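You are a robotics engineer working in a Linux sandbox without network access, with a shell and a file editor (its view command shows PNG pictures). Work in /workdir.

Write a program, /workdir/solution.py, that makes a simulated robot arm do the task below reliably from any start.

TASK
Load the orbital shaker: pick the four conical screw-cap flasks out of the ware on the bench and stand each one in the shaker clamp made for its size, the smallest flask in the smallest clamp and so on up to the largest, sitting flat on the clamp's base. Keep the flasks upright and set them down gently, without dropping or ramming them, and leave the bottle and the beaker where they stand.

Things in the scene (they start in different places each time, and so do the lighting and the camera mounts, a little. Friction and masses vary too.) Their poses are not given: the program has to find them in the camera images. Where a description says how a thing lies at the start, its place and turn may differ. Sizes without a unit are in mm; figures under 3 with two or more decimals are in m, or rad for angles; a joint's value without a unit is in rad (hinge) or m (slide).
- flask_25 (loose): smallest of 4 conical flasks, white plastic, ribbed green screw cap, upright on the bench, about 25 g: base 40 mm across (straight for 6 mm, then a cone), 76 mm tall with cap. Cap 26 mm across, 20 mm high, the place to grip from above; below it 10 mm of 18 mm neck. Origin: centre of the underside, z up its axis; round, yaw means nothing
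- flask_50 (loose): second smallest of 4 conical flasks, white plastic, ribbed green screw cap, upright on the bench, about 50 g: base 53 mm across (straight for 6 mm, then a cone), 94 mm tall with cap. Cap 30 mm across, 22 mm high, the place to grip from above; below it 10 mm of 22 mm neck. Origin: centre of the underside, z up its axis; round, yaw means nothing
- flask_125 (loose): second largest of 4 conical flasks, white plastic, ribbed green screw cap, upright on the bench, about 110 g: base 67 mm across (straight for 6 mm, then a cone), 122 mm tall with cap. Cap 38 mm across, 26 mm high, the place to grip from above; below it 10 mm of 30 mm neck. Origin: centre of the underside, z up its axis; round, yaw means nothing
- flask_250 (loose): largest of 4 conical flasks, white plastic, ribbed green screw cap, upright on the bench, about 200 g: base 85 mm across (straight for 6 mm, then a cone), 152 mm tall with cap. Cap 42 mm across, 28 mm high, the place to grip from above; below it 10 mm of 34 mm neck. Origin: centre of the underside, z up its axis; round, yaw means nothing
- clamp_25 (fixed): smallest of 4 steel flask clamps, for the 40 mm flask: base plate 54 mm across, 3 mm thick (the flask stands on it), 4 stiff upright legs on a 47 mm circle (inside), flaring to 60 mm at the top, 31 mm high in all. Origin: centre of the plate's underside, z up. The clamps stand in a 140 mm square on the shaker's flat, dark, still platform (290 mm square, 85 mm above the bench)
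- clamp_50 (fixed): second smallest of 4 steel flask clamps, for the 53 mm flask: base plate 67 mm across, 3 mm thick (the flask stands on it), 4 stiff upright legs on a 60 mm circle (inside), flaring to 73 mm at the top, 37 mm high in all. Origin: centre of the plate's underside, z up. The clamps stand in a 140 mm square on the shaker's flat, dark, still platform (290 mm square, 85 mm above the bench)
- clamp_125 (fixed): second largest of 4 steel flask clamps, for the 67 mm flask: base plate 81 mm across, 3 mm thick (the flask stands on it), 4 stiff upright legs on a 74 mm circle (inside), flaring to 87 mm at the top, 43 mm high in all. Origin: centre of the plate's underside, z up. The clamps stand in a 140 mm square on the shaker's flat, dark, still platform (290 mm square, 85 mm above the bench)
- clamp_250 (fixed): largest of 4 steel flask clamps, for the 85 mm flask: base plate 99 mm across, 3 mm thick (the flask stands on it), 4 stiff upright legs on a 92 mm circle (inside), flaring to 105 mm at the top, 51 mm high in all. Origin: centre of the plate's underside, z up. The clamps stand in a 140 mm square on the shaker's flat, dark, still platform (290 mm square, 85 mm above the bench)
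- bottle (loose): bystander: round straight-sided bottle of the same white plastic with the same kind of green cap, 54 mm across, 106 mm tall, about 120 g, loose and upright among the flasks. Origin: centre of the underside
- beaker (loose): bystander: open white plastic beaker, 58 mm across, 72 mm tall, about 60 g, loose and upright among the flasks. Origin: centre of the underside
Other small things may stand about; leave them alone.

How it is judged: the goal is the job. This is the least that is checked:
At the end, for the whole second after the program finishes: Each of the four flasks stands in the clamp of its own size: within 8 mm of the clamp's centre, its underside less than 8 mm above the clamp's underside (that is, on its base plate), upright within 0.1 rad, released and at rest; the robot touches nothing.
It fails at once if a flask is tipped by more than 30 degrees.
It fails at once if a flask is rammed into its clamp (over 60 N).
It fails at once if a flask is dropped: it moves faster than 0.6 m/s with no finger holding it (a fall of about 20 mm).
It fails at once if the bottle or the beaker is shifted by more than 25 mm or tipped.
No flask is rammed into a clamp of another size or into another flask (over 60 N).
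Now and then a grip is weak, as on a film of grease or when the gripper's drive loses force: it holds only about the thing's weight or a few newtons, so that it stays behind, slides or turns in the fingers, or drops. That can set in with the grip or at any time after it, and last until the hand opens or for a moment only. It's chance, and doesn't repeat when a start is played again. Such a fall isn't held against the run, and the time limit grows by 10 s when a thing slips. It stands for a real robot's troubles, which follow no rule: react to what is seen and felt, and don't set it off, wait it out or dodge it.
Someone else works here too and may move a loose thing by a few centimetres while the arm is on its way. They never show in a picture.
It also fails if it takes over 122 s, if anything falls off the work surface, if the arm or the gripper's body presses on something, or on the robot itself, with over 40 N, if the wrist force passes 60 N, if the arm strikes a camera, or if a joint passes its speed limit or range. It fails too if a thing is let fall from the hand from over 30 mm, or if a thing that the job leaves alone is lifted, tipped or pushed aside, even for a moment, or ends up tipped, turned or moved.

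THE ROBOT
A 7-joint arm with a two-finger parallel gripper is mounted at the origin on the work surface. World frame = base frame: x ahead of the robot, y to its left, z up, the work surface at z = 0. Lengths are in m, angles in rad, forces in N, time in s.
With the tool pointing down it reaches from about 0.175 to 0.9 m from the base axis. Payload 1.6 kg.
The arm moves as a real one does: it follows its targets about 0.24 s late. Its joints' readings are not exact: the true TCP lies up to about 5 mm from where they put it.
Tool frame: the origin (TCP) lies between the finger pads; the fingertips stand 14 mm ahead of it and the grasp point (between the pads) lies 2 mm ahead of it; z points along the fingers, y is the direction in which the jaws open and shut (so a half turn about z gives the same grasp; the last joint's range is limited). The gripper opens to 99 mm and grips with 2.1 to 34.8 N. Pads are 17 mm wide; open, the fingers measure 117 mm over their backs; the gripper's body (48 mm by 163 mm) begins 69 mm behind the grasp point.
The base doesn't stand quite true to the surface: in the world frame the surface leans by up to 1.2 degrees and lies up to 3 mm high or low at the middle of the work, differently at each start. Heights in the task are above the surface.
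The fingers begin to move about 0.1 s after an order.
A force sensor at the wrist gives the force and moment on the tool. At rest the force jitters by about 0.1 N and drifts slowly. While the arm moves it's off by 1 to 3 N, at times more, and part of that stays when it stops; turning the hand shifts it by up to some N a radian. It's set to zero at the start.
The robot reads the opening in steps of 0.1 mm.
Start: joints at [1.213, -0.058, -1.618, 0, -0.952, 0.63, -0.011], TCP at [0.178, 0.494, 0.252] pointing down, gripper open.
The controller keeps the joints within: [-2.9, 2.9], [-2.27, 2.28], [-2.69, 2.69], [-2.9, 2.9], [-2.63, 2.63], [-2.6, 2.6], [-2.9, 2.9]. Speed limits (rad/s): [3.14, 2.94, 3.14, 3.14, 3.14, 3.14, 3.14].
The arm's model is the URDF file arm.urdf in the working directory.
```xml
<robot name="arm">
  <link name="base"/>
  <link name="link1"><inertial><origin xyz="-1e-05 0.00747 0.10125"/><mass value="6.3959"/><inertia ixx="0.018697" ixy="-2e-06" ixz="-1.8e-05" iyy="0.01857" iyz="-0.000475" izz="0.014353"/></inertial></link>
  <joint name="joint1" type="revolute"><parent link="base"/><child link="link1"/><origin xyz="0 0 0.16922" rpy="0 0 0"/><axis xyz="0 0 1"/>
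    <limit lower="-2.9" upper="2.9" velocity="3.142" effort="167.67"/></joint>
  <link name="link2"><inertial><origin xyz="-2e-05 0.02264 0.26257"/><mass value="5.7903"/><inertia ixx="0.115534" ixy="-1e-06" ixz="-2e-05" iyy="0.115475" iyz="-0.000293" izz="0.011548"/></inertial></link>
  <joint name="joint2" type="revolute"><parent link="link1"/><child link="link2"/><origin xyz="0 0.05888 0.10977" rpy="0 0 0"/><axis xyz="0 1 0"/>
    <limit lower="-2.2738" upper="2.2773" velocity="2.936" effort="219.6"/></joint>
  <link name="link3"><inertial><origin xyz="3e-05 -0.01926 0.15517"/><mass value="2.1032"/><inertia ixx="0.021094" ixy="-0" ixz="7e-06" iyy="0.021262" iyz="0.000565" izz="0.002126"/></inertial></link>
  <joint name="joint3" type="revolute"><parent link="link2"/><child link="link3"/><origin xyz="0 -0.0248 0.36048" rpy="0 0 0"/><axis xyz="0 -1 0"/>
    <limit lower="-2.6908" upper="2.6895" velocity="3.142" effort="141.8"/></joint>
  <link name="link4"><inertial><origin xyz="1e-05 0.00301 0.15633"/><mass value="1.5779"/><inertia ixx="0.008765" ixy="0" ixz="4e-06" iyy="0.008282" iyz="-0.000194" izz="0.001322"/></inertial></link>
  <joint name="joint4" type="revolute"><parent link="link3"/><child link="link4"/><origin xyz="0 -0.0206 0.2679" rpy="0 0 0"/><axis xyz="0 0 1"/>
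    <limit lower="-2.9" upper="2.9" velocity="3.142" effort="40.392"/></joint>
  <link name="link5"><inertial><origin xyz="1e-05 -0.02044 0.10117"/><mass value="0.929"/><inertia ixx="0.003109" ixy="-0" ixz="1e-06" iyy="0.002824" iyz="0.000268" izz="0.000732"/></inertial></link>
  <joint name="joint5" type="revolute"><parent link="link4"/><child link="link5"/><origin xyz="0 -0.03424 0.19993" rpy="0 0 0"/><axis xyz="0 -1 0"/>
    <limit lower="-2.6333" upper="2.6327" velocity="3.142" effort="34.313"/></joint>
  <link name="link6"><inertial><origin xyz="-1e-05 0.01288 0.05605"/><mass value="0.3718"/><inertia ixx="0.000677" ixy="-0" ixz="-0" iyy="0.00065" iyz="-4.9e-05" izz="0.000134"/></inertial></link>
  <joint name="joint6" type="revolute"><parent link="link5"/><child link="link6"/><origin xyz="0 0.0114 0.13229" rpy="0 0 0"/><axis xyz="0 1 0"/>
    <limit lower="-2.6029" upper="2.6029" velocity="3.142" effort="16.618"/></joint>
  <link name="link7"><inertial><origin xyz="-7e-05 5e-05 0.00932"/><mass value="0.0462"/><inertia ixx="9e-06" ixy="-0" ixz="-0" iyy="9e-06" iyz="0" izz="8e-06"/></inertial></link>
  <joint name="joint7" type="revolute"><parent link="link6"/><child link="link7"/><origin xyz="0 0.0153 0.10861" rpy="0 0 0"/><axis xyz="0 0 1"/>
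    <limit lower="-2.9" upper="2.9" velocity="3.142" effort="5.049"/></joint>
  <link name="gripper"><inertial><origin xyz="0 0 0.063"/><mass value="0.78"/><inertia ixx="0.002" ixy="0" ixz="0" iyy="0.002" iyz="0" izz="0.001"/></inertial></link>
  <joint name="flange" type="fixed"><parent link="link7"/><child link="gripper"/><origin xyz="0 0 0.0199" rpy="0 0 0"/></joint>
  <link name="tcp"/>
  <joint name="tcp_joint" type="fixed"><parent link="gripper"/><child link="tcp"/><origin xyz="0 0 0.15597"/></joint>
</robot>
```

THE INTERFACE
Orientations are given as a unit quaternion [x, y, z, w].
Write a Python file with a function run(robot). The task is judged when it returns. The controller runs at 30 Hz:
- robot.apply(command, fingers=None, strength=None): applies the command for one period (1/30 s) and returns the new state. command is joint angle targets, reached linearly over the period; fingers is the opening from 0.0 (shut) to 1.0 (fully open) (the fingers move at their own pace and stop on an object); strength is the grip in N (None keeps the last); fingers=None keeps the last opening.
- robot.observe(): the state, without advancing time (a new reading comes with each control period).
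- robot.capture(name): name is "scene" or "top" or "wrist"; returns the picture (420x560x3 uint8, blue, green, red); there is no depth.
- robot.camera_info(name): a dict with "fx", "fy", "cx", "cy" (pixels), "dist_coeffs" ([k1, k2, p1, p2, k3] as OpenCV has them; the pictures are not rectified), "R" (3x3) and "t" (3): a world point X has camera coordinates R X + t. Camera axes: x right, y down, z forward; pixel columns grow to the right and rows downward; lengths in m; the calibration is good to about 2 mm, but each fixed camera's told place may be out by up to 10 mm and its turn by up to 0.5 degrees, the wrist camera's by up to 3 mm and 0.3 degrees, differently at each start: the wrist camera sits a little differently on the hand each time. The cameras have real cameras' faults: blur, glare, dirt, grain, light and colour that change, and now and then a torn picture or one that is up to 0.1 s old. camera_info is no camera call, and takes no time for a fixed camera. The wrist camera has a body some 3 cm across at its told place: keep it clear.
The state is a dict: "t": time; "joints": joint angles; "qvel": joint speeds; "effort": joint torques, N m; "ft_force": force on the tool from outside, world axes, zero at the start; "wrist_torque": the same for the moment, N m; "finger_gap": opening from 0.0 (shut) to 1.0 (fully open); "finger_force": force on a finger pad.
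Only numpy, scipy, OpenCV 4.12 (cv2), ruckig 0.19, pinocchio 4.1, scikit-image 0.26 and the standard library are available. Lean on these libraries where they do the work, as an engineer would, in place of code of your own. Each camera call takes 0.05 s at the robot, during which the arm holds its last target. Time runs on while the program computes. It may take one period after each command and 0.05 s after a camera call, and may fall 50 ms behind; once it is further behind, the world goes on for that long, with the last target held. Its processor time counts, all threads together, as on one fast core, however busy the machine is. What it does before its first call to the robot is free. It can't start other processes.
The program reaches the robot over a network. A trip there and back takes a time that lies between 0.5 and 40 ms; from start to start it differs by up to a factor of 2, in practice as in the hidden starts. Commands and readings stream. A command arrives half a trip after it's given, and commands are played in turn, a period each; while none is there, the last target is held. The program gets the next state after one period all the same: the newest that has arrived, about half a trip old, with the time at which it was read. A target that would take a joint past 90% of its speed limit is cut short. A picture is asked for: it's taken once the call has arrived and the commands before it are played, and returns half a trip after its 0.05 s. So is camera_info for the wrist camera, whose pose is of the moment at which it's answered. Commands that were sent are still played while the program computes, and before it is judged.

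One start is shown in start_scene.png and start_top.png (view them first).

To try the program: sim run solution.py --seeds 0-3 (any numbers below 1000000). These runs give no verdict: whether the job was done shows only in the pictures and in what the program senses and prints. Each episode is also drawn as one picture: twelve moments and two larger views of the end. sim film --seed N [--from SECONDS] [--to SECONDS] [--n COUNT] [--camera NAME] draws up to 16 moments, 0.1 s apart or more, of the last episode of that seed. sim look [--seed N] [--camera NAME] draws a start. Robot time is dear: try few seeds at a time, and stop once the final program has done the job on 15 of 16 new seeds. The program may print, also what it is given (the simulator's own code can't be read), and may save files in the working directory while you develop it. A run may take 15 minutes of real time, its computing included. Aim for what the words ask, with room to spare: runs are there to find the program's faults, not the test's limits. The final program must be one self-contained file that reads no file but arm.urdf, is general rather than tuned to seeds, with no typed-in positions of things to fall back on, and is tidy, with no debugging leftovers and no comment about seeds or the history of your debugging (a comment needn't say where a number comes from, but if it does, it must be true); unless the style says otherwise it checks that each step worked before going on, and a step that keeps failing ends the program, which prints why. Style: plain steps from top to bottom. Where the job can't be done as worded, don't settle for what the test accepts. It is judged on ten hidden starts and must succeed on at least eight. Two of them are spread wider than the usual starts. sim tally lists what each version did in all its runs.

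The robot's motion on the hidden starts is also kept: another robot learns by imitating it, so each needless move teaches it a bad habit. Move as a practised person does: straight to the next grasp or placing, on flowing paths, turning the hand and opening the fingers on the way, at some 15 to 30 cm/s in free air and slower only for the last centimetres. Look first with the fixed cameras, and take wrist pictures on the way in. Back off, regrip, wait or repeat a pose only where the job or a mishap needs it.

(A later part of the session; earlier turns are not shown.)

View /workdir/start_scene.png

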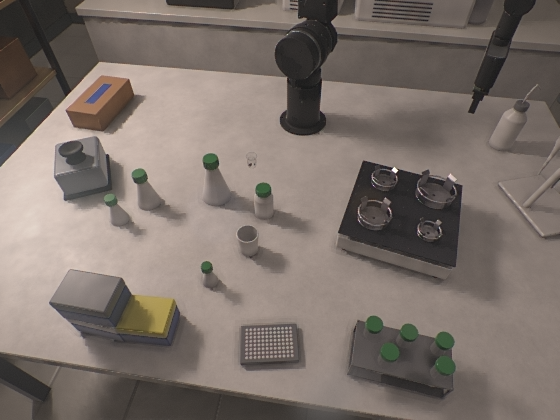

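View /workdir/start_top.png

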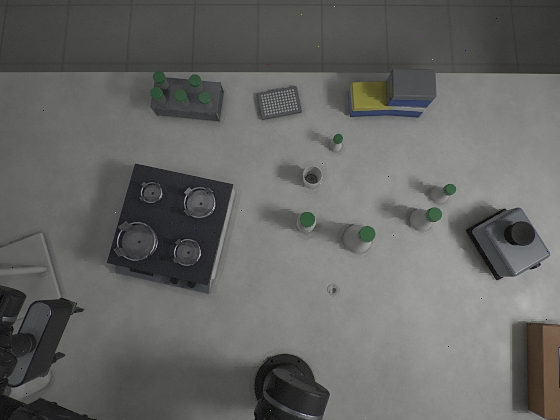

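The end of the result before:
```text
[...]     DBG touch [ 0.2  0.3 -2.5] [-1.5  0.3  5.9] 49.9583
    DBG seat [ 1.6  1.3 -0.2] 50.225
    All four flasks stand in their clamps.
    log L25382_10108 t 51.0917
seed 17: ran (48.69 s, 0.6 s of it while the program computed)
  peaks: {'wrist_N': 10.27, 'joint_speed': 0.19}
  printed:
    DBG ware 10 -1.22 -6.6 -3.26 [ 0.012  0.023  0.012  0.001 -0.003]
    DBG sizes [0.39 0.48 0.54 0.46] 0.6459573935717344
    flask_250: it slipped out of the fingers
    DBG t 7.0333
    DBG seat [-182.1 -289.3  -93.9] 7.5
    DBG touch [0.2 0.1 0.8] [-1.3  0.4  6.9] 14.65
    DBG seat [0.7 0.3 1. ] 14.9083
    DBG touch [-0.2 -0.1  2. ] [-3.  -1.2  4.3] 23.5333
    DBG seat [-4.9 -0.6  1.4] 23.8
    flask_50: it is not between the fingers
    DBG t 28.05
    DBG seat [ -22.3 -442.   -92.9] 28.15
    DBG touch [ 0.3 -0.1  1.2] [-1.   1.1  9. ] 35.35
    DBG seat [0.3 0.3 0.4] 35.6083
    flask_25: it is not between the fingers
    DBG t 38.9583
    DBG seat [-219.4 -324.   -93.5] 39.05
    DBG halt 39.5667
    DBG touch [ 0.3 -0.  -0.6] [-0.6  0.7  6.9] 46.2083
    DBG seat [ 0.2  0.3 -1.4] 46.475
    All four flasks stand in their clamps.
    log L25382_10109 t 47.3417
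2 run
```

```bash
cd /workdir; python t2.py L25382_10108 9.4 12.8 2; grep -A14 'slipped' o3.txt | sed -n 1,24p | cut -c1-120; sim film --seed 16 --from 9.6 --to 13 --n 12 --camera scene
```

```text
9.450 [ 501.5 -270.6  153.6] [ 501.8 -270.8  167.5] [-2.7  2.6  0.3] [109.5 127.   96. ] 78.1 0.0
9.517 [ 501.5 -270.6  149.8] [ 501.6 -270.7  163.5] [-3.1  2.2 -0.5] [103.2 140.  103.3] 78.1 0.0
9.583 [ 501.5 -270.6  146.8] [ 501.6 -270.7  159.5] [-3.   2.4  0.5] [100.7 121.9 103.6] 78.1 0.0
9.650 [ 501.5 -270.6  145. ] [ 501.5 -270.7  155.6] [-3.1  2.3 -0.3] [ 98.4 134.8 103.4] 78.1 0.0
9.717 [ 501.5 -270.6  144.2] [ 501.4 -270.6  152.1] [-3.4  2.6 -0.3] [ 99.6 128.  103.3] 78.1 0.0
9.783 [ 501.5 -270.6  144.1] [ 501.3 -270.6  149.2] [-2.5  2.1 -0. ] [108.3 107.5  94.5] 78.1 0.0
cap wrist 9.8167 9.8833 [ 501.3 -270.5  146.4]
9.917 [ 501.5 -270.6  144.1] [ 501.3 -270.6  145.9] [-2.7  2.3  0.7] [103.6 115.3  93.8] 78.1 0.0
9.983 [ 501.5 -270.6  144.1] [ 501.5 -270.6  145.2] [-2.7  2.4  0.3] [104.5 108.9  86.5] 78.1 0.0
10.050 [ 501.5 -270.6  144.1] [ 501.6 -270.7  144.9] [-2.7  2.   0.1] [102.4 112.3  96.4] 70.5 0.0
10.117 [ 501.5 -270.6  144.1] [ 501.6 -270.7  144.8] [-3.1  2.2  0.2] [106.1 114.4  93.4] 55.3 0.0
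10.183 [ 501.5 -270.6  144.1] [ 501.6 -270.7  144.6] [-3.2  1.9  0.7] [  4.3 153.8  93.5] 41.6 26.0
10.250 [ 501.5 -270.6  144.2] [ 501.7 -270.7  144.6] [-3.   2.6  1.5] [ 44.8 169.7  93.4] 41.6 26.0
10.317 [ 501.5 -270.6  145.2] [ 501.7 -270.7  144.6] [-3.   2.7  1.4] [ 33.2 178.   88.8] 41.6 26.0
10.383 [ 501.5 -270.6  148. ] [ 501.7 -270.7  144.5] [-3.   2.7 -0.3] [170.9 106.6  98.7] 41.7 14.4
10.450 [ 501.5 -270.6  154.3] [ 501.7 -270.7  144.5] [-2.7  3.   0. ] [193.4  95.6  97.1] 41.9 10.8
10.517 [ 501.5 -270.6  164.9] [ 501.2 -270.4  145. ] [-2.7  2.8 -1.7] [138.1  98.5 101.4] 41.9 10.7
10.583 [ 501.5 -270.6  179.5] [ 500.5 -270.1  147.8] [-2.9  2.6 -1.1] [ 85.4 132.3  68.2] 41.7 10.6
10.650 [ 501.5 -270.6  196.6] [ 500.4 -270.   154. ] [-1.5  1.8 -2.1] [ 91.1 109.6  80.8] 41.4 10.6
10.717 [ 501.5 -270.6  214.6] [ 500.7 -270.2  164. ] [-2.1  3.6 -1. ] [163.8  91.7  97.3] 41.0 10.6
10.783 [ 501.5 -270.6  223.6] [ 501.6 -270.7  177.5] [-3.5  3.6 -0.1] [ 87.4 124.9  97.5] 14.0 0.0
10.850 [ 501.5 -270.6  223.6] [ 502.4 -271.1  192.7] [-3.1  2.7  1.2] [117.2 122.2 106.4] 3.5 0.0
10.917 [ 501.5 -270.6  223.6] [ 503.5 -271.7  206.3] [-3.2  3.1  2.1] [102.5 118.6 101.3] 10.3 0.0
10.983 [ 501.5 -270.6  223.6] [ 503.7 -271.8  214.9] [-3.1  2.3  1.6] [ 98.9 130.9 100.7] 25.6 0.0
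11.050 [ 501.5 -270.6  223.6] [ 502.9 -271.4  218.9] [-3.   1.8 -0.2] [100.7 130.7  96.5] 42.9 0.0
11.117 [ 501.5 -270.6  223.6] [ 502.  -270.9  220.2] [-3.3  2.  -0.4] [ 97.9 136.8  94.9] 60.7 0.0
cap wrist 11.1167 11.1833 [ 501.4 -270.6  220.8]
cap wrist 11.1833 11.2417 [ 501.2 -270.5  221.2]
11.308 [ 501.5 -270.7  223.4] [ 501.2 -270.5  221.7] [-2.3  2.2 -0.6] [ 97.2 108.9  88.8] 77.6 0.0
11.375 [ 501.5 -270.8  222.2] [ 501.2 -270.5  222.1] [-2.8  2.6 -0.5] [100.7 118.8  95.2] 77.9 0.0
11.442 [ 501.3 -270.9  218.6] [ 501.3 -270.6  222.3] [-2.6  2.6 -0.4] [103.9 110.2  93.8] 77.9 0.0
11.508 [ 500.9 -271.1  212.9] [ 501.3 -270.6  222.3] [-2.5  2.6 -0.3] [106.6 116.1  96.3] 78.1 0.0
11.575 [ 500.5 -271.2  206.5] [ 501.5 -270.7  221.5] [-2.3  2.4  0.4] [102.1 110.   95.1] 78.1 0.0
11.642 [ 500.2 -271.2  200.8] [ 501.7 -270.7  218.7] [-3.   1.9 -0.5] [ 95.9 112.   91.9] 78.1 0.0
11.708 [ 500.2 -271.2  196.3] [ 501.4 -270.6  214.2] [-2.4  1.9 -0.2] [ 98.1 125.2  97.2] 78.1 0.0
11.775 [ 500.1 -271.2  192.2] [ 500.8 -270.6  208.7] [-1.8  2.  -0.1] [ 94.6 103.4  91.9] 78.1 0.0
11.842 [ 500.1 -271.3  188.2] [ 500.3 -270.6  203.4] [-2.3  1.7  0.3] [ 84.7 121.1  81. ] 78.1 0.0
11.908 [ 500.1 -271.3  184.2] [ 500.1 -270.7  198.6] [-2.4  3.   0. ] [116.  132.9 105.1] 78.1 0.0
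cap wrist 11.9417 12.0083 [ 500.2 -271.   192.3]
12.042 [ 500.1 -271.3  180.2] [ 500.1 -271.   190.4] [-3.8  2.6  0.4] [106.6 129.3 101.2] 78.1 0.0
12.108 [ 500.1 -271.3  176.2] [ 500. -271.  187.] [-2.9  2.5  0.2] [107.7 122.9 104.3] 78.1 0.0
12.175 [ 500.2 -271.4  172.2] [ 500.1 -271.2  184.2] [-3.4  2.8  0.2] [126.3 104.8 108.9] 78.1 0.0
12.242 [ 500.2 -271.4  168.2] [ 500.3 -271.3  181.3] [-3.5  2.9  0.7] [103.3 121.6 105.1] 78.1 0.0
12.308 [ 500.3 -271.4  164.2] [ 500.4 -271.4  177.9] [-3.1  2.2  0.3] [ 98.4 134.9 101.9] 78.1 0.0
12.375 [ 500.2 -271.5  160.2] [ 500.4 -271.4  174.1] [-3.7  2.2  0.5] [117.4 116.4 103.2] 78.1 0.0
12.442 [ 500.2 -271.5  156.2] [ 500.3 -271.4  170.1] [-3.7  2.2  0.4] [106.4 114.1 100.2] 78.1 0.0
12.508 [ 500.2 -271.5  152.3] [ 500.3 -271.4  166.1] [-2.8  1.6  0.3] [106.3 112.5  98.1] 78.1 0.0
12.575 [ 500.2 -271.5  149. ] [ 500.3 -271.4  162.1] [-2.7  2.2  0.1] [102.9 125.9 100. ] 78.1 0.0
12.642 [ 500.2 -271.5  146.6] [ 500.2 -271.5  158.2] [-3.4  2.1 -0.4] [ 94.8 132.4 105.9] 78.1 0.0
12.708 [ 500.2 -271.5  145.5] [ 500.2 -271.4  154.5] [-2.4  2.4 -0.8] [ 99.7 117.3  89.6] 78.1 0.0
12.775 [ 500.2 -271.5  145.2] [ 500.1 -271.4  151.3] [-2.4  1.2 -0.6] [ 82.8 104.5  81.3] 78.1 0.0
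    flask_250: it slipped out of the fingers
    DBG t 7.2833
    DBG cap flask_250 [ 501.2 -270.4  158.8] [-0.8 -0.3  4.4] 0.99
    DBG seat [ -27.4 -456.   -81.7] 7.75
    DBG cap flask_250 [ 502.  -271.2  157.9] [ 0.8 -0.7 -0.8] 0.97
    DBG cap flask_250 [ 501.5 -270.6  157.1] [-0.5  0.6 -0.9] 0.9
    DBG cap flask_250 [ 501.  -270.   156.4] [-0.5  0.5 -0.6] 0.94
    DBG grip 0.0415646186440678 26.023907619354958 10.1833
    flask_250: it slipped out of the fingers
    DBG t 10.75
    DBG cap flask_250 [ 499.6 -271.   157.6] [-0.5 -1.4  3.2] 1.0
    DBG seat [ -29.  -456.5  -82.8] 11.1833
    DBG cap flask_250 [ 500.1 -271.4  158.6] [ 0.5 -0.4  1. ] 0.98
    DBG cap flask_250 [ 500.2 -271.5  158.2] [ 0.2 -0.1 -0.5] 0.98
    DBG cap flask_250 [ 499.9 -271.3  157.7] [-0.3  0.2 -0.4] 0.97
    DBG grip 0.04127496973365618 25.996586582623422 13.175
    DBG cap flask_250 [525.8 167.1 355.2] [-1.7 -1.5 -2.1] 0.81
    DBG inhand [ 2.7 -0.7 -9.8]
    DBG shk [464.8 264.1  87.8  -5.5   2.3 -85.9] [-0.1  3.  -0.5 -1.4  0.3  5.5] [57, 48] 0.96 [-0.4  0.3 -0.3 -0.1] 0.
    DBG cap flask_250 [528.5 187.8 312.3] [-0.2 -0.2 -0. ] 0.87
    DBG inhand [ 2.9 -0.8 -9.8]
    DBG shk [464.8 264.2  85.5  -8.3   2.1 -86.7] [-0.   0.1 -2.3 -2.8 -0.1 -0.8] [65, 64] 0.97 [-0.5  0.1 -0.2 -0.4] 0.
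    DBG touch [0.4 0.3 0.4] [-0.4  0.   6.7] 18.3333
--
picture: /workdir/pics/part_0_16.png
```

```bash
cd /workdir; python - <<'E'
s=open('c_job.py').read()
a=s.index('def grasp_attitude');b=s.index('def add_crossing')
s=s[:a]+'''def grasp_attitude(arm, bench, flask, margin, yaw=None):
    """The attitude nearest yaw, or else nearest the unturned hand, at which the fingers, the gripper's body and
    the camera keep margin from what stands round the flask."""
    tcp = bench.tops[flask] - bench.up * GRIP_DEPTH
    camera = Arm.DOWNWARD @ arm.mount.translation
    parts = [  # middle, half sizes, height of the underside over the TCP
        (0.0, (0.012, opening_for(flask) / 2 + 0.015), -FINGERTIP),
        (0.0, (0.024, 0.082), 0.055),
        (camera[:2], (0.02, 0.02), camera[2] - 0.02),
    ]
    tops, radii = bench.obstacles(flask)
    preferred = 0.0 if yaw is None else yaw - bench.attitude(tcp)[2]

    def cost(turn):
        local = carried(frame_of(np.r_[tcp, bench.attitude(tcp, turn)]).inverse(), tops)
        short = 0.0
        for middle, half, underside in parts:
            room = np.linalg.norm(np.maximum(np.abs(local[:, :2] - middle) - half, 0), axis=1) - radii
            short += np.max(margin - room[local[:, 2] > underside - 0.01], initial=0.0)
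        return short + 0.008 * abs(turn - preferred)

    return bench.attitude(tcp, min(preferred + np.radians(np.arange(-90, 91, 10)), key=cost))


'''+s[b:]
s=s.replace('''    def attitude(self''','''    def obstacles(self, flask):
        """The other ware, the clamps and the platform's rim as upright cylinders: their tops and radii."""
        shaker = frame_of(self.shaker)
        found = [(top, min(ware.radius, 0.03)) for ware, top in self.others(flask).items()]
        found += [(carried(shaker, spot + UP * ware.clamp_height), ware.radius + 0.01) for ware, spot in self.spots.items()]
        found += [(top, 0.01) for top in carried(shaker, [PLATFORM_HALF * d / np.abs(d).max() for d in circle(1.0, 64)])]
        return np.array([top for top, _ in found]), np.array([radius for _, radius in found])

    def attitude(self''')
s=s.replace("grasp_attitude(bench, flask))","grasp_attitude(arm, bench, flask, 0.03))").replace("grasp_attitude(bench, flask, arm.goal[5])","grasp_attitude(arm, bench, flask, 0.008, arm.goal[5])")
s=s.replace('''        if arm.state["finger_force"] < 0.4 * flask.grip:
            arm.strength = FULL_GRIP
            if np.linalg.norm((arm.commanded[:3] - origin)[:2]) < 0.01 < np.linalg.norm((seat_point() - origin)[:2]):
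                put_back(arm, bench, flask, origin)
                raise Mishap("the grip gave way")
''','''        # A failing grip while still over the flask's old place: go back. Later on, the clamp is the way down.
        lifting = len(arm.legs) > 1 and np.linalg.norm((arm.commanded[:3] - origin)[:2]) < 0.01
        if lifting and arm.state["finger_force"] < 0.7 * flask.grip:
            put_back(arm, bench, flask, origin)
            raise Mishap("the grip gave way")
''').replace('> 0.7 * flask.grip, 0.7)','> 0.85 * flask.grip, 0.7)').replace("arm.opening, arm.strength = opening_for(flask), flask.grip","arm.opening = opening_for(flask)")
s=s.replace("len(arm.legs) > 1 and np.linalg.norm((arm.commanded[:3] - origin)[:2]) < 0.01","np.linalg.norm((arm.commanded[:3] - origin)[:2]) < 0.01 < np.linalg.norm((seat_point() - origin)[:2])")
open('c_job.py','w').write(s)
s=open('a_head.py').read().replace("FULL_GRIP = 34.0\n","")
open('a_head.py','w').write(s)
E
cat > fin.sh <<'E'
cat a_head.py b_arm.py c_job.py | grep -vE "DBG|view\.dbg" > solution.py
E
sh fin.sh; cat -n solution.py | sed -n '165,760p'
```

```text
   165	        cover = np.clip(2.5 * green[box] - 0.35, 0, 1) * cv2.dilate(np.uint8(labels[box] == k), square, iterations=2)
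   166	        m = cv2.moments(np.float32(cover))
   167	        blobs.append((np.array([x - 3 + m["m10"] / m["m00"], y - 3 + m["m01"] / m["m00"]]), m["m00"]))
   168	    return blobs
   169	
   170	
   171	def blob_as(view, blob, ware, z):
   172	    """The top of ware's cap if the blob shows it at height z, and the log of the blob's width over that cap's."""
   173	    pixel, area = blob
   174	    cap = view.on_level(pixel, z - ware.cap_height / 2) + UP * ware.cap_height / 2
   175	    outline, _ = cap_outline(view, ware, cap, 48)
   176	    return cap, 0.5 * np.log(area / cv2.contourArea(np.float32(outline)))
   177	
   178	
   179	# ---------------------------------------------------------------- looking with the fixed cameras
   180	
   181	def fixed_view(robot, name):
   182	    """The median of three pictures, which drops grain and a torn picture."""
   183	    a, b, c = (robot.capture(name) for _ in range(3))
   184	    return View(np.maximum(np.minimum(a, b), np.minimum(np.maximum(a, b), c)), robot.camera_info(name))
   185	
   186	
   187	def find_caps(top, scene):
   188	    """The cap tops of the flasks and the bottle. The top camera gives each cap's bearing and width, the scene
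   189	    camera its height; the two calibrations' disagreement is searched as a shift of the scene picture."""
   190	    kinds = FLASKS + [BOTTLE]
   191	    blobs = green_blobs(greenness(top.image, 0.08))
   192	    if len(blobs) < len(kinds):
   193	        raise StepFailed(f"the top camera shows only {len(blobs)} green caps")
   194	    green = greenness(scene.image, 0.08)
   195	    shifts = np.mgrid[-14:15, -14:15].transpose(1, 2, 0)[:, :, None, :]
   196	    caps = np.zeros((len(blobs), len(kinds), 3))
   197	    cost = np.zeros((len(blobs), len(kinds)) + shifts.shape[:2])
   198	    for (i, blob), (j, ware) in itertools.product(enumerate(blobs), enumerate(kinds)):
   199	        caps[i, j], misfit = blob_as(top, blob, ware, ware.height)
   200	        cost[i, j] = min((misfit / 0.13) ** 2, 3.0)
   201	        if abs(misfit) < 0.25:
   202	            points, normals = cap_outline(scene, ware, caps[i, j], 24)
   203	            edge = sample(green, points - 2.2 * normals + shifts) - sample(green, points + 1.4 * normals + shifts)
   204	            cost[i, j] -= 2 * maximum_filter(edge.mean(axis=2), 3)
   205	    # Tubes in a rack have green caps too, but these are alike and stand closer together than flasks do.
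   206	    spots, sizes = caps[:, -1, :2], np.log([area for _, area in blobs])
   207	    twins = (np.linalg.norm(spots[:, None] - spots, axis=2) < 0.072) & (np.abs(sizes[:, None] - sizes) < 0.3)
   208	    cost[twins.sum(axis=1) > 1] += 3.0
   209	    options = []
   210	    for table in cost.reshape(len(blobs), len(kinds), -1).transpose(2, 1, 0):
   211	        rows, chosen = linear_sum_assignment(table)
   212	        options.append((table[rows, chosen].sum(), tuple(chosen), table[rows, chosen].max()))
   213	    total, chosen, worst = min(options)
   214	    if worst > 1.0:
   215	        raise StepFailed("the green caps in the pictures do not match four flasks and a bottle")
   216	    return {ware: caps[i, j] for (j, ware), i in zip(enumerate(kinds), chosen)}
   217	
   218	
   219	def find_beaker(top, caps):
   220	    """The middle of the beaker's mouth: a light rim round a darker inside, among the capped ware."""
   221	    step, half = 0.002, 180
   222	    middle = np.append(np.mean(caps, axis=0)[:2], BEAKER.height)
   223	    plan = filled(top.plan(np.r_[middle, 0, 0, 0], half, step))
   224	    score = np.zeros_like(plan)
   225	    for direction in circle(1.0, 16)[:, :2]:
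   226	        rim, inside = (np.roll(plan, -np.int32(np.round(direction * r / step)), (0, 1)) for r in (0.028, 0.021))
   227	        score += np.clip(rim - inside, -0.15, 0.15) / 16
   228	    score[ring_mean(plan, 0.034 / step, 0.044 / step) < np.median(plan) - 0.4] = 0
   229	    cells = middle[:2] + step * (np.indices(plan.shape).transpose(1, 2, 0) - half)
   230	    for pixel, _ in green_blobs(greenness(top.image, 0.08)):
   231	        score[np.linalg.norm(cells - top.on_level(pixel, BEAKER.height)[:2], axis=2) < 0.04] = 0
   232	    return np.append(cells.reshape(-1, 2)[np.argmax(score)], BEAKER.height)
   233	
   234	
   235	def find_shaker(top):
   236	    """The pose of the middle between the clamps' plates: four bright discs on a dark ground, in a square."""
   237	    step, half = 0.003, 230
   238	    middle = top.on_level(top.K[:2, 2], PLATE_TOP)
   239	    plan = filled(top.plan(np.r_[middle, 0, 0, 0], half, step))
   240	    radii = [(flask.radius + PLATE_MARGIN) / step for flask in FLASKS]
   241	    disc = np.max([ring_mean(plan, r - 3, r - 0.3) - ring_mean(plan, r + 1, r + 3.7) for r in radii], axis=0)
   242	    options = []
   243	    for yaw in np.radians(np.arange(-45, 45, 2)):
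   244	        arms = np.int32(np.round(carried(frame_of([0, 0, 0, 0, 0, yaw]), CLAMP_SPOTS)[:, :2] / step))
   245	        four = np.array([np.roll(disc, -arm, (0, 1)) for arm in arms])
   246	        score = four.min(axis=0) + four.mean(axis=0)
   247	        options.append((score.max(), yaw, np.unravel_index(np.argmax(score), score.shape)))
   248	    score, yaw, cell = max(options)
   249	    if score < 0.2:
   250	        raise StepFailed("the top camera does not show the shaker's four clamps")
   251	    return np.r_[middle[:2] + step * (np.array(cell) - half), PLATE_TOP, 0, 0, yaw]
   252	
   253	
   254	# ---------------------------------------------------------------- measuring with the wrist camera
   255	
   256	def measure_cap(view, ware, guess, reach, others):
   257	    """The top of ware's cap, within reach of guess, from its silhouette; None if no such cap shows.
   258	    Caps that stand where the others are known to be are passed over."""
   259	    for faintest in (0.28, 0.1):
   260	        options = [blob_as(view, blob, ware, guess[2]) for blob in green_blobs(greenness(view.image, faintest))
   261	                   if all(np.linalg.norm(view.on_level(blob[0], top[2]) - top) > 0.025 for top in others)]
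   262	        options = [cap for cap, misfit in options if -0.35 < misfit < 0.2 and np.linalg.norm(cap - guess) < reach]
   263	        if options:
   264	            break
   265	    else:
   266	        return None
   267	    cap = min(options, key=lambda option: np.linalg.norm(option - guess))
   268	    # Colour finds the outline, but is smeared; the step to a lighter or darker ground there is sharp.
   269	    b, g, r = balanced(view.image)
   270	    plain = (r + b) / 2
   271	    colour = cv2.GaussianBlur(g - plain, (0, 0), 1.0)
   272	    for sharp, span, leash in ((False, 14, 2.0), (True, 7, 5.0), (True, 3, 5.0)):
   273	        points, normals = cap_outline(view, ware, cap, 48)
   274	        across = points[:, None] + np.arange(-span, span + 0.1, 0.5)[:, None] * normals[:, None]
   275	        if sharp:
   276	            behind, ahead = (sample(colour, across + d * normals[:, None]) for d in (-3, 3))
   277	            fading = np.clip(3 * (behind - ahead) / max(np.median(behind[:, 0]), 1), 0, 1)
   278	            steps = fading * np.maximum(np.gradient(sample(plain, across), axis=1), -np.gradient(sample(g, across), axis=1))
   279	        else:
   280	            steps = -np.gradient(sample(colour, across - normals[:, None]), axis=1)
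   281	        where, rise = peak(steps)
   282	        outward = where / 2 - span
   283	        # The top's rim is cleaner than the ribbed side, and a strong step surer than a faint one.
   284	        top_rim = view.project(cap + circle(cap_radius(ware), 60))
   285	        on_top = np.sum(points * normals, axis=1) - np.max(top_rim @ normals.T, axis=0) < 0.5
   286	        weights = np.where(on_top, 1.0, 0.4) * np.clip(1.5 * rise / max(np.percentile(rise, 75), 0.1), 0, 1) ** 2
   287	        nudged = [cap_outline(view, ware, cap + 0.001 * axis, 48)[0] for axis in np.eye(3)]
   288	        J = np.sum((nudged - points) * normals, axis=2).T
   289	        raised = 1000 * (cap[2] - guess[2])
   290	        mm = least_squares(lambda mm: np.append(weights * (J @ mm - outward), (mm[2] + raised) / leash),
   291	                           np.zeros(3), loss="soft_l1", f_scale=0.5).x
   292	        cap = cap + 0.001 * mm
   293	    agreement = np.average(np.abs(J @ mm - outward) < 1.3, weights=weights + 1e-6)
   294	    return cap if agreement > 0.55 else None
   295	
   296	
   297	SHAKER_STEP, SHAKER_HALF = 0.001, 185
   298	SCREW_HEIGHT = 0.0005
   299	
   300	
   301	def shaker_marks(view, pose):
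   302	    """On a plan of the platform: how much each cell is like the dark screw in the middle of a clamp, and for
   303	    each edge its axis, its side and the rise in brightness across it, averaged over short stretches."""
   304	    plan = view.plan(pose, SHAKER_HALF, SHAKER_STEP)
   305	    smooth = cv2.GaussianBlur(plan, (0, 0), 1.3)
   306	    round_about = [np.roll(smooth, np.int32(np.round(d[:2])), (0, 1)) for d in circle(6.5, 8)]
   307	    screws = np.nan_to_num(np.min(round_about, axis=0) - cv2.GaussianBlur(plan, (0, 0), 2.0))
   308	    linear = cv2.GaussianBlur(np.exp(plan - np.nanmedian(plan[::4, ::4])), (0, 0), 1.0)
   309	    edges = []
   310	    for axis, side in itertools.product((0, 1), (1, -1)):
   311	        rise = np.moveaxis(side * np.nan_to_num(np.gradient(linear, axis=axis)), axis, 1)
   312	        edges.append((axis, side, rise[SHAKER_HALF - 136:SHAKER_HALF + 136].reshape(34, 8, -1).mean(axis=1)))
   313	    return screws, edges
   314	
   315	
   316	def measure_shaker(view, guess, spread, empty, agreement):
   317	    """The shaker's pose from the platform's edges and the screws at the empty clamp spots, given a guess and
   318	    how far out each of its figures may be. None if too little of it shows,
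   319	    or if a smaller share of the marks than agreement fits."""
   320	    spots = np.int32(np.round(np.reshape(empty, (-1, 3))[:, :2] / SHAKER_STEP)) + SHAKER_HALF
   321	    border = round(PLATFORM_HALF / SHAKER_STEP)
   322	
   323	    # Slide the whole pattern to where it fits best.
   324	    reach = int(min(3 * spread[0] / SHAKER_STEP, 30))
   325	    screws, edges = shaker_marks(view, guess)
   326	    screws = maximum_filter(np.clip(screws, 0, 0.12), 7)
   327	    score = sum(screws[i - reach:i + reach + 1, j - reach:j + reach + 1] for i, j in spots)
   328	    for axis, side, rise in edges:
   329	        line = 2 * maximum_filter(np.clip(rise, 0, 0.25), (1, 7)).mean(axis=0)
   330	        score = score + np.expand_dims(line[SHAKER_HALF + side * border + np.arange(-reach, reach + 1)], 1 - axis)
   331	    slide = np.array(np.unravel_index(np.argmax(score), score.shape)) - reach
   332	    pose = np.r_[carried(frame_of(guess), np.append(slide * SHAKER_STEP, 0)), guess[3:]]
   333	
   334	    # Fit the pose to the marks found near their places. Each mark fixes one coordinate on the shaker.
   335	    for span in (9, 4):
   336	        screws, edges = shaker_marks(view, pose)
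   337	        marks = []
   338	        for (i, j), spot in zip(spots, empty):
   339	            patch = screws[i - span:i + span + 1, j - span:j + span + 1]
   340	            if patch.max() > 0.08:
   341	                seen = spot + SHAKER_STEP * np.array([peak(patch.max(axis=1))[0] - span, peak(patch.max(axis=0))[0] - span, 0])
   342	                marks += [(*seen, axis, spot[axis], SCREW_HEIGHT, 3.0) for axis in (0, 1)]
   343	        for axis, side, rise in edges:
   344	            start = SHAKER_HALF + side * border - span
   345	            for k, (where, height) in enumerate(zip(*peak(rise[:, start:start + 2 * span + 1]))):
   346	                if height > 0.05:
   347	                    seen = SHAKER_STEP * np.roll([start + where - SHAKER_HALF, 8 * k - 132.5], axis)
   348	                    marks.append((*seen, 0.0, axis, side * PLATFORM_HALF, -PLATE_THICKNESS, 1.0))
   349	        if len(marks) < 12:
   350	            return None
   351	        marks = np.array(marks)
   352	        points, axes = carried(frame_of(pose), marks[:, :3]), np.int32(marks[:, 3])
   353	        wanted, levels, weights = marks[:, 4:].T
   354	
   355	        def misses(p):
   356	            eye, *local = carried(frame_of(p).inverse(), np.vstack([view.eye, points]))
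   357	            rays = np.array(local) - eye
   358	            hits = eye + rays * ((levels - eye[2]) / rays[:, 2])[:, None]
   359	            bloom = p[6] * np.sign(wanted) * (levels < 0)   # the bright bench eats into the platform's edges
   360	            return (hits[np.arange(len(hits)), axes] + bloom - wanted) / 0.001
   361	
   362	        def residuals(p):
   363	            return np.r_[weights * np.arcsinh(2 * misses(p)) / 2, (p[:6] - guess) / spread, (p[6] - 0.0004) / 0.0003]
   364	
   365	        fit = least_squares(residuals, np.append(pose, 0.0004), x_scale=0.001, max_nfev=10).x
   366	        pose = fit[:6]
   367	    good = np.abs(misses(fit)) < 1.0
   368	    support = min(weights[good & (axes == axis)].sum() for axis in (0, 1))
   369	    return pose if support >= 8 and good.mean() > agreement else None
   370	
   371	
   372	def clamp_sizes(view, shaker):
   373	    """How well each flask's clamp (rows) fits what is seen at each clamp spot (columns): the step down from
   374	    its plate to the platform, and the bright wire round its legs."""
   375	    grey = np.log(np.float32(cv2.cvtColor(view.image, cv2.COLOR_BGR2GRAY)) + 10)
   376	    table = np.zeros((4, 4))
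   377	    for (i, flask), (j, spot) in itertools.product(enumerate(FLASKS), enumerate(CLAMP_SPOTS)):
   378	        def seen(margin, z):
   379	            return sample(grey, view.project(carried(frame_of(shaker), spot + UP * z + circle(flask.radius + margin, 60))))
   380	        plate = seen(PLATE_MARGIN - 0.002, 0) - seen(PLATE_MARGIN + 0.002, 0)
   381	        inner, wire, outer = (seen(margin, 0.6 * flask.clamp_height - PLATE_THICKNESS) for margin in (0.0045, 0.0075, 0.0105))
   382	        table[i, j] = np.mean(np.clip(plate, -0.25, 0.25) + np.clip(wire - outer, -0.3, 0.3) + np.clip(wire - np.maximum(inner, outer), 0, 0.3))
   383	    return table
   384	
   385	
   386	# ---------------------------------------------------------------- the arm
   387	
   388	class Arm:
   389	    """Moves the hand, pointing down, through poses as frame_of takes them; at yaw 0 the camera is on the +x side.
   390	    A lead point walks the straight legs and the command is its running mean, which rounds the corners and
   391	    eases every start and stop."""
   392	
   393	    WINDOW = np.hanning(14)[1:-1] / np.hanning(14).sum()
   394	    DOWNWARD = pin.rpy.rpyToMatrix(0, np.pi, 0)
   395	    TURN_RATE = 1.3
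   396	
   397	    def __init__(self, robot):
   398	        self.model = pin.buildModelFromUrdf("arm.urdf")
< truncated lines 235-319 >
... resting > 20 or (resting and np.linalg.norm(self.tcp - self.goal[:3]) < within):
   484	                return False
   485	            self.tick()
   486	        return True
   487	
   488	    def wait(self, until, seconds):
   489	        for _ in range(round(seconds / PERIOD)):
   490	            self.tick()
   491	            if until():
   492	                return True
   493	        return False
   494	
   495	    def force_watch(self):
   496	        """A function that gives the force on the hand beyond what it has felt lately."""
   497	        rest = np.median(self.forces, axis=0)
   498	        return lambda: (self.forces[-1] + self.forces[-2]) / 2 - rest
   499	
   500	    def picture(self):
   501	        """A wrist picture, posed by the joints of the moment at which the camera call began."""
   502	        before = self.state
   503	        image = self.robot.capture("wrist")
   504	        self.state = after = self.robot.observe()
   505	        share = np.clip(1 - CAMERA_CALL / max(after["t"] - before["t"], 1e-3), 0, 1)
   506	        joints = (1 - share) * np.array(before["joints"]) + share * np.array(after["joints"])
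   507	        return View(image, self.lens, self.hand(joints) * self.mount)
   508	
   509	
   510	# ---------------------------------------------------------------- what is known of the bench
   511	
   512	class Bench:
   513	    """The shaker's pose, the top of each piece of ware and each flask's clamp, as last seen."""
   514	
   515	    def __init__(self, tops, shaker):
   516	        self.tops, self.shaker, self.spots = tops, shaker, {}
   517	
   518	    @property
   519	    def up(self):
   520	        return frame_of(self.shaker).rotation[:, 2].copy()
   521	
   522	    def level(self, point):
   523	        """The height of the bench under point."""
   524	        return self.shaker[2] - PLATE_TOP - self.up[:2] @ (point[:2] - self.shaker[:2]) / self.up[2]
   525	
   526	    def seat(self, flask):
   527	        """Where the top of flask's cap is when it stands in its clamp."""
   528	        return carried(frame_of(self.shaker), self.spots[flask] + UP * flask.height)
   529	
   530	    def seated(self, flask):
   531	        off = self.tops[flask] - self.seat(flask)
   532	        return np.linalg.norm(off[:2]) < 0.007 and abs(off[2]) < 0.008
   533	
   534	    def others(self, flask):
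   535	        return {ware: top for ware, top in self.tops.items() if ware != flask}
   536	
   537	    def other_caps(self, flask):
   538	        return [top for ware, top in self.others(flask).items() if ware != BEAKER]
   539	
   540	    def obstacles(self, flask):
   541	        """The other ware, the clamps and the platform's rim as upright cylinders: their tops and radii."""
   542	        shaker = frame_of(self.shaker)
   543	        found = [(top, min(ware.radius, 0.03)) for ware, top in self.others(flask).items()]
   544	        found += [(carried(shaker, spot + UP * ware.clamp_height), ware.radius + 0.01) for ware, spot in self.spots.items()]
   545	        found += [(top, 0.01) for top in carried(shaker, [PLATFORM_HALF * d / np.abs(d).max() for d in circle(1.0, 64)])]
   546	        return np.array([top for top, _ in found]), np.array([radius for _, radius in found])
   547	
   548	    def attitude(self, point, turn=0.0):
   549	        """The hand square to the bench with its camera facing away from the base, turned further by turn."""
   550	        return np.r_[self.shaker[3:5], np.arctan2(point[1], point[0]) + turn]
   551	
   552	
   553	def opening_for(flask):
   554	    return 2 * flask.cap_radius + 0.036
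   555	
   556	
   557	def grasp_attitude(arm, bench, flask, margin, yaw=None):
   558	    """The attitude nearest yaw, or else nearest the unturned hand, at which the fingers, the gripper's body and
   559	    the camera keep margin from what stands round the flask."""
   560	    tcp = bench.tops[flask] - bench.up * GRIP_DEPTH
   561	    camera = Arm.DOWNWARD @ arm.mount.translation
   562	    parts = [  # middle, half sizes, height of the underside over the TCP
   563	        (0.0, (0.012, opening_for(flask) / 2 + 0.015), -FINGERTIP),
   564	        (0.0, (0.024, 0.082), 0.055),
   565	        (camera[:2], (0.02, 0.02), camera[2] - 0.02),
   566	    ]
   567	    tops, radii = bench.obstacles(flask)
   568	    preferred = 0.0 if yaw is None else yaw - bench.attitude(tcp)[2]
   569	
   570	    def cost(turn):
   571	        local = carried(frame_of(np.r_[tcp, bench.attitude(tcp, turn)]).inverse(), tops)
   572	        short = 0.0
   573	        for middle, half, underside in parts:
   574	            room = np.linalg.norm(np.maximum(np.abs(local[:, :2] - middle) - half, 0), axis=1) - radii
   575	            short += np.max(margin - room[local[:, 2] > underside - 0.01], initial=0.0)
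   576	        return short + 0.008 * abs(turn - preferred)
   577	
   578	    return bench.attitude(tcp, min(preferred + np.radians(np.arange(-90, 91, 10)), key=cost))
   579	
   580	
   581	def add_crossing(arm, bench, flask, start, end, attitude, hanging=0.0):
   582	    """Adds legs up to start and across to end, drawn like a taut string over the ware in between.
   583	    hanging is how far a held flask reaches below the TCP."""
   584	    parts = [(0.055, FINGERTIP), (0.085, -0.055), (flask.radius, hanging)]   # radius, depth below the TCP
   585	    length = max(np.linalg.norm((end - start)[:2]), 1e-4)
   586	    along = (end - start)[:2] / length
   587	    posts = [(0.0, start[2]), (length, end[2])]
   588	    for top, (radius, depth) in itertools.product(bench.others(flask).values(), parts):
   589	        offset = (top - start)[:2]
   590	        ahead, aside = offset @ along, offset @ [-along[1], along[0]]
   591	        half = np.sqrt(max((radius + 0.045) ** 2 - aside ** 2, 0))
   592	        if half > 0 and -half < ahead < length + half:
   593	            posts += [(np.clip(ahead + d, 0, length), top[2] + depth + 0.03) for d in (-half, half)]
   594	    s, z = max(post for post in posts if post[0] == 0)
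   595	    first = arm.goal[3:]
   596	    arm.add(np.append(start[:2], z), FAST)
   597	    while s < length:
   598	        s, z = max((post for post in posts if post[0] > s), key=lambda post: (post[1] - z) / (post[0] - s))
   599	        arm.add(np.append(start[:2] + s * along, z), FAST, first + (attitude - first) * s / length)
   600	
   601	
   602	# ---------------------------------------------------------------- the steps
   603	
   604	FAST, NEARING, CLOSE, TOUCH = 0.27, 0.14, 0.06, 0.012   # speeds, m/s
   605	HOVER, EARLY_LOOK, LAST_LOOK = 0.075, 0.068, 0.024       # heights over the thing that is neared
   606	CARRY_HEIGHT = 0.15                                      # of a flask's underside over the bench
   607	TRIES = 4
   608	# How far out the shaker's pose may be: before the survey, at the first flask and at the others.
   609	SURVEY_SPREAD = np.array([0.01, 0.01, 0.01, 0.012, 0.012, 0.03])
   610	FIRST_SPREAD = np.array([0.008, 0.008, 0.002, 0.003, 0.003, 0.02])
   611	LATER_SPREAD = np.array([0.002, 0.002, 0.001, 0.002, 0.002, 0.005])
   612	
   613	
   614	class Mishap(Exception):
   615	    """Something went wrong that a new grasp can mend."""
   616	
   617	
   618	def survey(arm, bench):
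   619	    """Measures the shaker, and which clamp is which, on the way across it to the first flask."""
   620	    middle = bench.shaker[:3]
   621	    lookout = np.append(middle[:2] * (1 - 0.025 / np.linalg.norm(middle[:2])), middle[2] + 0.23)
   622	    onward = np.append((bench.tops[FLASKS[0]] - arm.tcp)[:2], 0)
   623	    onward /= np.linalg.norm(onward)
   624	    for point, speed in ((lookout - 0.03 * onward, FAST), (lookout + 0.11 * onward, 0.18)):
   625	        arm.add(point, speed, bench.attitude(point))
   626	    arm.opening = opening_for(FLASKS[0])
   627	    arm.move(until=lambda: (arm.tcp - lookout) @ onward > -0.01 and np.linalg.norm(arm.tcp - lookout) < 0.06)
   628	    for attempt in range(TRIES + 1):
   629	        if attempt > 1:   # two pictures in passing were no good: stop for the next
   630	            arm.halt()
   631	            arm.add(lookout + UP * 0.02 * (attempt - 1), NEARING)
   632	            arm.move(within=0.003)
   633	        view = arm.picture()
   634	        shaker = measure_shaker(view, bench.shaker, SURVEY_SPREAD, CLAMP_SPOTS, 0.75)
   635	        if shaker is not None:
   636	            table = clamp_sizes(view, shaker)
   637	            orders = sorted((table[range(4), order].sum(), order) for order in itertools.permutations(range(4)))
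   638	            if orders[-1][0] - orders[-2][0] > 0.15:
   639	                break
   640	    else:
   641	        raise StepFailed("the wrist camera cannot make out the shaker's clamps")
   642	    # The top camera is out by about as much at the ware as at the shaker.
   643	    correction = shaker[:2] - bench.shaker[:2]
   644	    bench.shaker, bench.spots = shaker, dict(zip(FLASKS, CLAMP_SPOTS[list(orders[-1][1])]))
   645	    for ware, top in bench.tops.items():
   646	        top[:2] += correction
   647	        top[2] = bench.level(top) + ware.height
   648	
   649	
   650	def see_cap(arm, bench, flask, reach):
   651	    """Looks for flask's cap within reach of where it was, with a second picture if the first is no good."""
   652	    for _ in range(2):
   653	        cap = measure_cap(arm.picture(), flask, bench.tops[flask], reach, bench.other_caps(flask))
   654	        if cap is not None:
   655	            bench.tops[flask] = cap
   656	            return True
   657	    return False
   658	
   659	
   660	def come_down(arm, bench, target, headroom, look, heights, watch=lambda: False):
   661	    """Brings the TCP down towards target, where something stands that is cleared headroom above it. At each of
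   662	    heights over that, look() gives a better target or None. Returns the target once the last look bears it
   663	    out, with the hand still on its way; None if no look does."""
   664	    def sink_to(height):
   665	        arm.move(until=lambda: watch() or (arm.tcp[2] - target[2] < headroom + height
   666	                                           and np.linalg.norm((arm.tcp - target)[:2]) < 0.04))
   667	
   668	    slow_from = target + bench.up * (headroom + LAST_LOOK + 0.008)
   669	    if arm.goal[2] > slow_from[2]:
   670	        arm.add(slow_from, NEARING)
   671	    arm.add(target + bench.up * (headroom - 0.012), CLOSE)
   672	    for height in heights[:-1]:
   673	        sink_to(height)
   674	        if (better := look()) is not None:
   675	            arm.shift(better - target)
   676	            target = better
   677	    sink_to(heights[-1])
   678	    for _ in range(TRIES):
   679	        if (better := look()) is not None:
   680	            change, target = (better - target)[:2], better
   681	            if np.linalg.norm(change) < 0.008 and np.linalg.norm((arm.tcp - target)[:2]) < 0.014:
   682	                arm.shift(np.append(change, 0))
   683	                return target
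   684	        arm.halt_here()
   685	        arm.add(target + bench.up * (headroom + (HOVER if better is None else LAST_LOOK - 0.008)), NEARING)
   686	        arm.move(until=watch, within=0.003)
   687	    return None
   688	
   689	
   690	def reach_for(arm, bench, flask):
   691	    """Brings the open fingers round the flask's cap."""
   692	    def grasp_point():
   693	        return bench.tops[flask] - bench.up * GRIP_DEPTH
   694	
   695	    def look():
   696	        return grasp_point() if see_cap(arm, bench, flask, 0.075) else None
   697	
   698	    def off_centre():
   699	        return np.linalg.norm((arm.goal[:3] - grasp_point())[:2])
   700	
   701	    headroom = GRIP_DEPTH + FINGERTIP
   702	    target = grasp_point()
   703	    if off_centre() > 0.005 or arm.goal[2] > target[2] + headroom:
   704	        if off_centre() > 0.015 or arm.goal[2] < target[2] + headroom + 0.005:
   705	            start = np.append(arm.goal[:2], max(arm.goal[2], target[2] + headroom + 0.03))
   706	            add_crossing(arm, bench, flask, start, target + bench.up * (headroom + HOVER), grasp_attitude(arm, bench, flask, 0.03))
   707	            arm.move(until=lambda: np.linalg.norm((arm.tcp - target)[:2]) < 0.2 and arm.tcp[2] > start[2] - 0.03 or not arm.legs)
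   708	        arm.opening = opening_for(flask)
   709	        target = come_down(arm, bench, target, headroom, look, (EARLY_LOOK, LAST_LOOK))
   710	        if target is None:
   711	            raise Mishap("it is not where it was")
   712	
   713	    felt = arm.force_watch()
   714	    arm.add(target, CLOSE, grasp_attitude(arm, bench, flask, 0.008, arm.goal[5]))
   715	    arm.move(until=lambda: felt()[2] > 5 or arm.tcp[2] - target[2] < 0.005)
   716	    if felt()[2] > 5:
   717	        arm.halt_here()
   718	        raise Mishap("a finger met something")
   719	    if look() is None or off_centre() > 0.006:
   720	        raise Mishap("it is not between the fingers")
   721	
   722	
   723	def grip(arm, flask):
   724	    arm.opening, arm.strength = 0.0, flask.grip
   725	    firm = arm.wait(lambda: arm.state["finger_force"] > 0.85 * flask.grip, 0.7)
   726	    if abs(arm.gap - 2 * flask.cap_radius) > 0.0025:
   727	        raise Mishap(f"the fingers closed to {arm.gap * 1000:.1f} mm, which is not its cap")
   728	    if not firm:
   729	        raise Mishap("the grip is weak")
   730	
   731	
   732	def lower_to_touch(arm, bench, target, watch=lambda: False):
   733	    """Lowers the held flask, slowly near target, until it meets something. Returns the force that it met."""
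   734	    felt = arm.force_watch()
   735	    if arm.goal[2] > target[2] + 0.006:
   736	        arm.add(target + bench.up * 0.006, CLOSE)
   737	    arm.add(target - bench.up * 0.009, TOUCH)
   738	    arm.move(until=lambda: watch() or felt()[2] > 3.5)
   739	    arm.halt_here()
   740	    return felt()
   741	
   742	
   743	def carry_to_clamp(arm, bench, flask):
   744	    """Carries the gripped flask to its clamp and lowers it until it stands on the plate."""
   745	    origin = arm.goal[:3]
   746	    in_hand = carried(arm.hand().inverse(), bench.tops[flask])
   747	    attitude = bench.attitude(bench.seat(flask))
   748	
   749	    def watch():
   750	        if arm.gap < 2 * flask.cap_radius - 0.004:
   751	            raise Mishap("it slipped out of the fingers")
   752	        bench.tops[flask] = carried(arm.hand(), in_hand)
   753	        # A failing grip while still over the flask's old place: go back. Later on, the clamp is the way down.
   754	        lifting = np.linalg.norm((arm.commanded[:3] - origin)[:2]) < 0.01 < np.linalg.norm((seat_point() - origin)[:2])
   755	        if lifting and arm.state["finger_force"] < 0.7 * flask.grip:
   756	            put_back(arm, bench, flask, origin)
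   757	            raise Mishap("the grip gave way")
   758	        return False
   759	
   760	    def seat_point():
```

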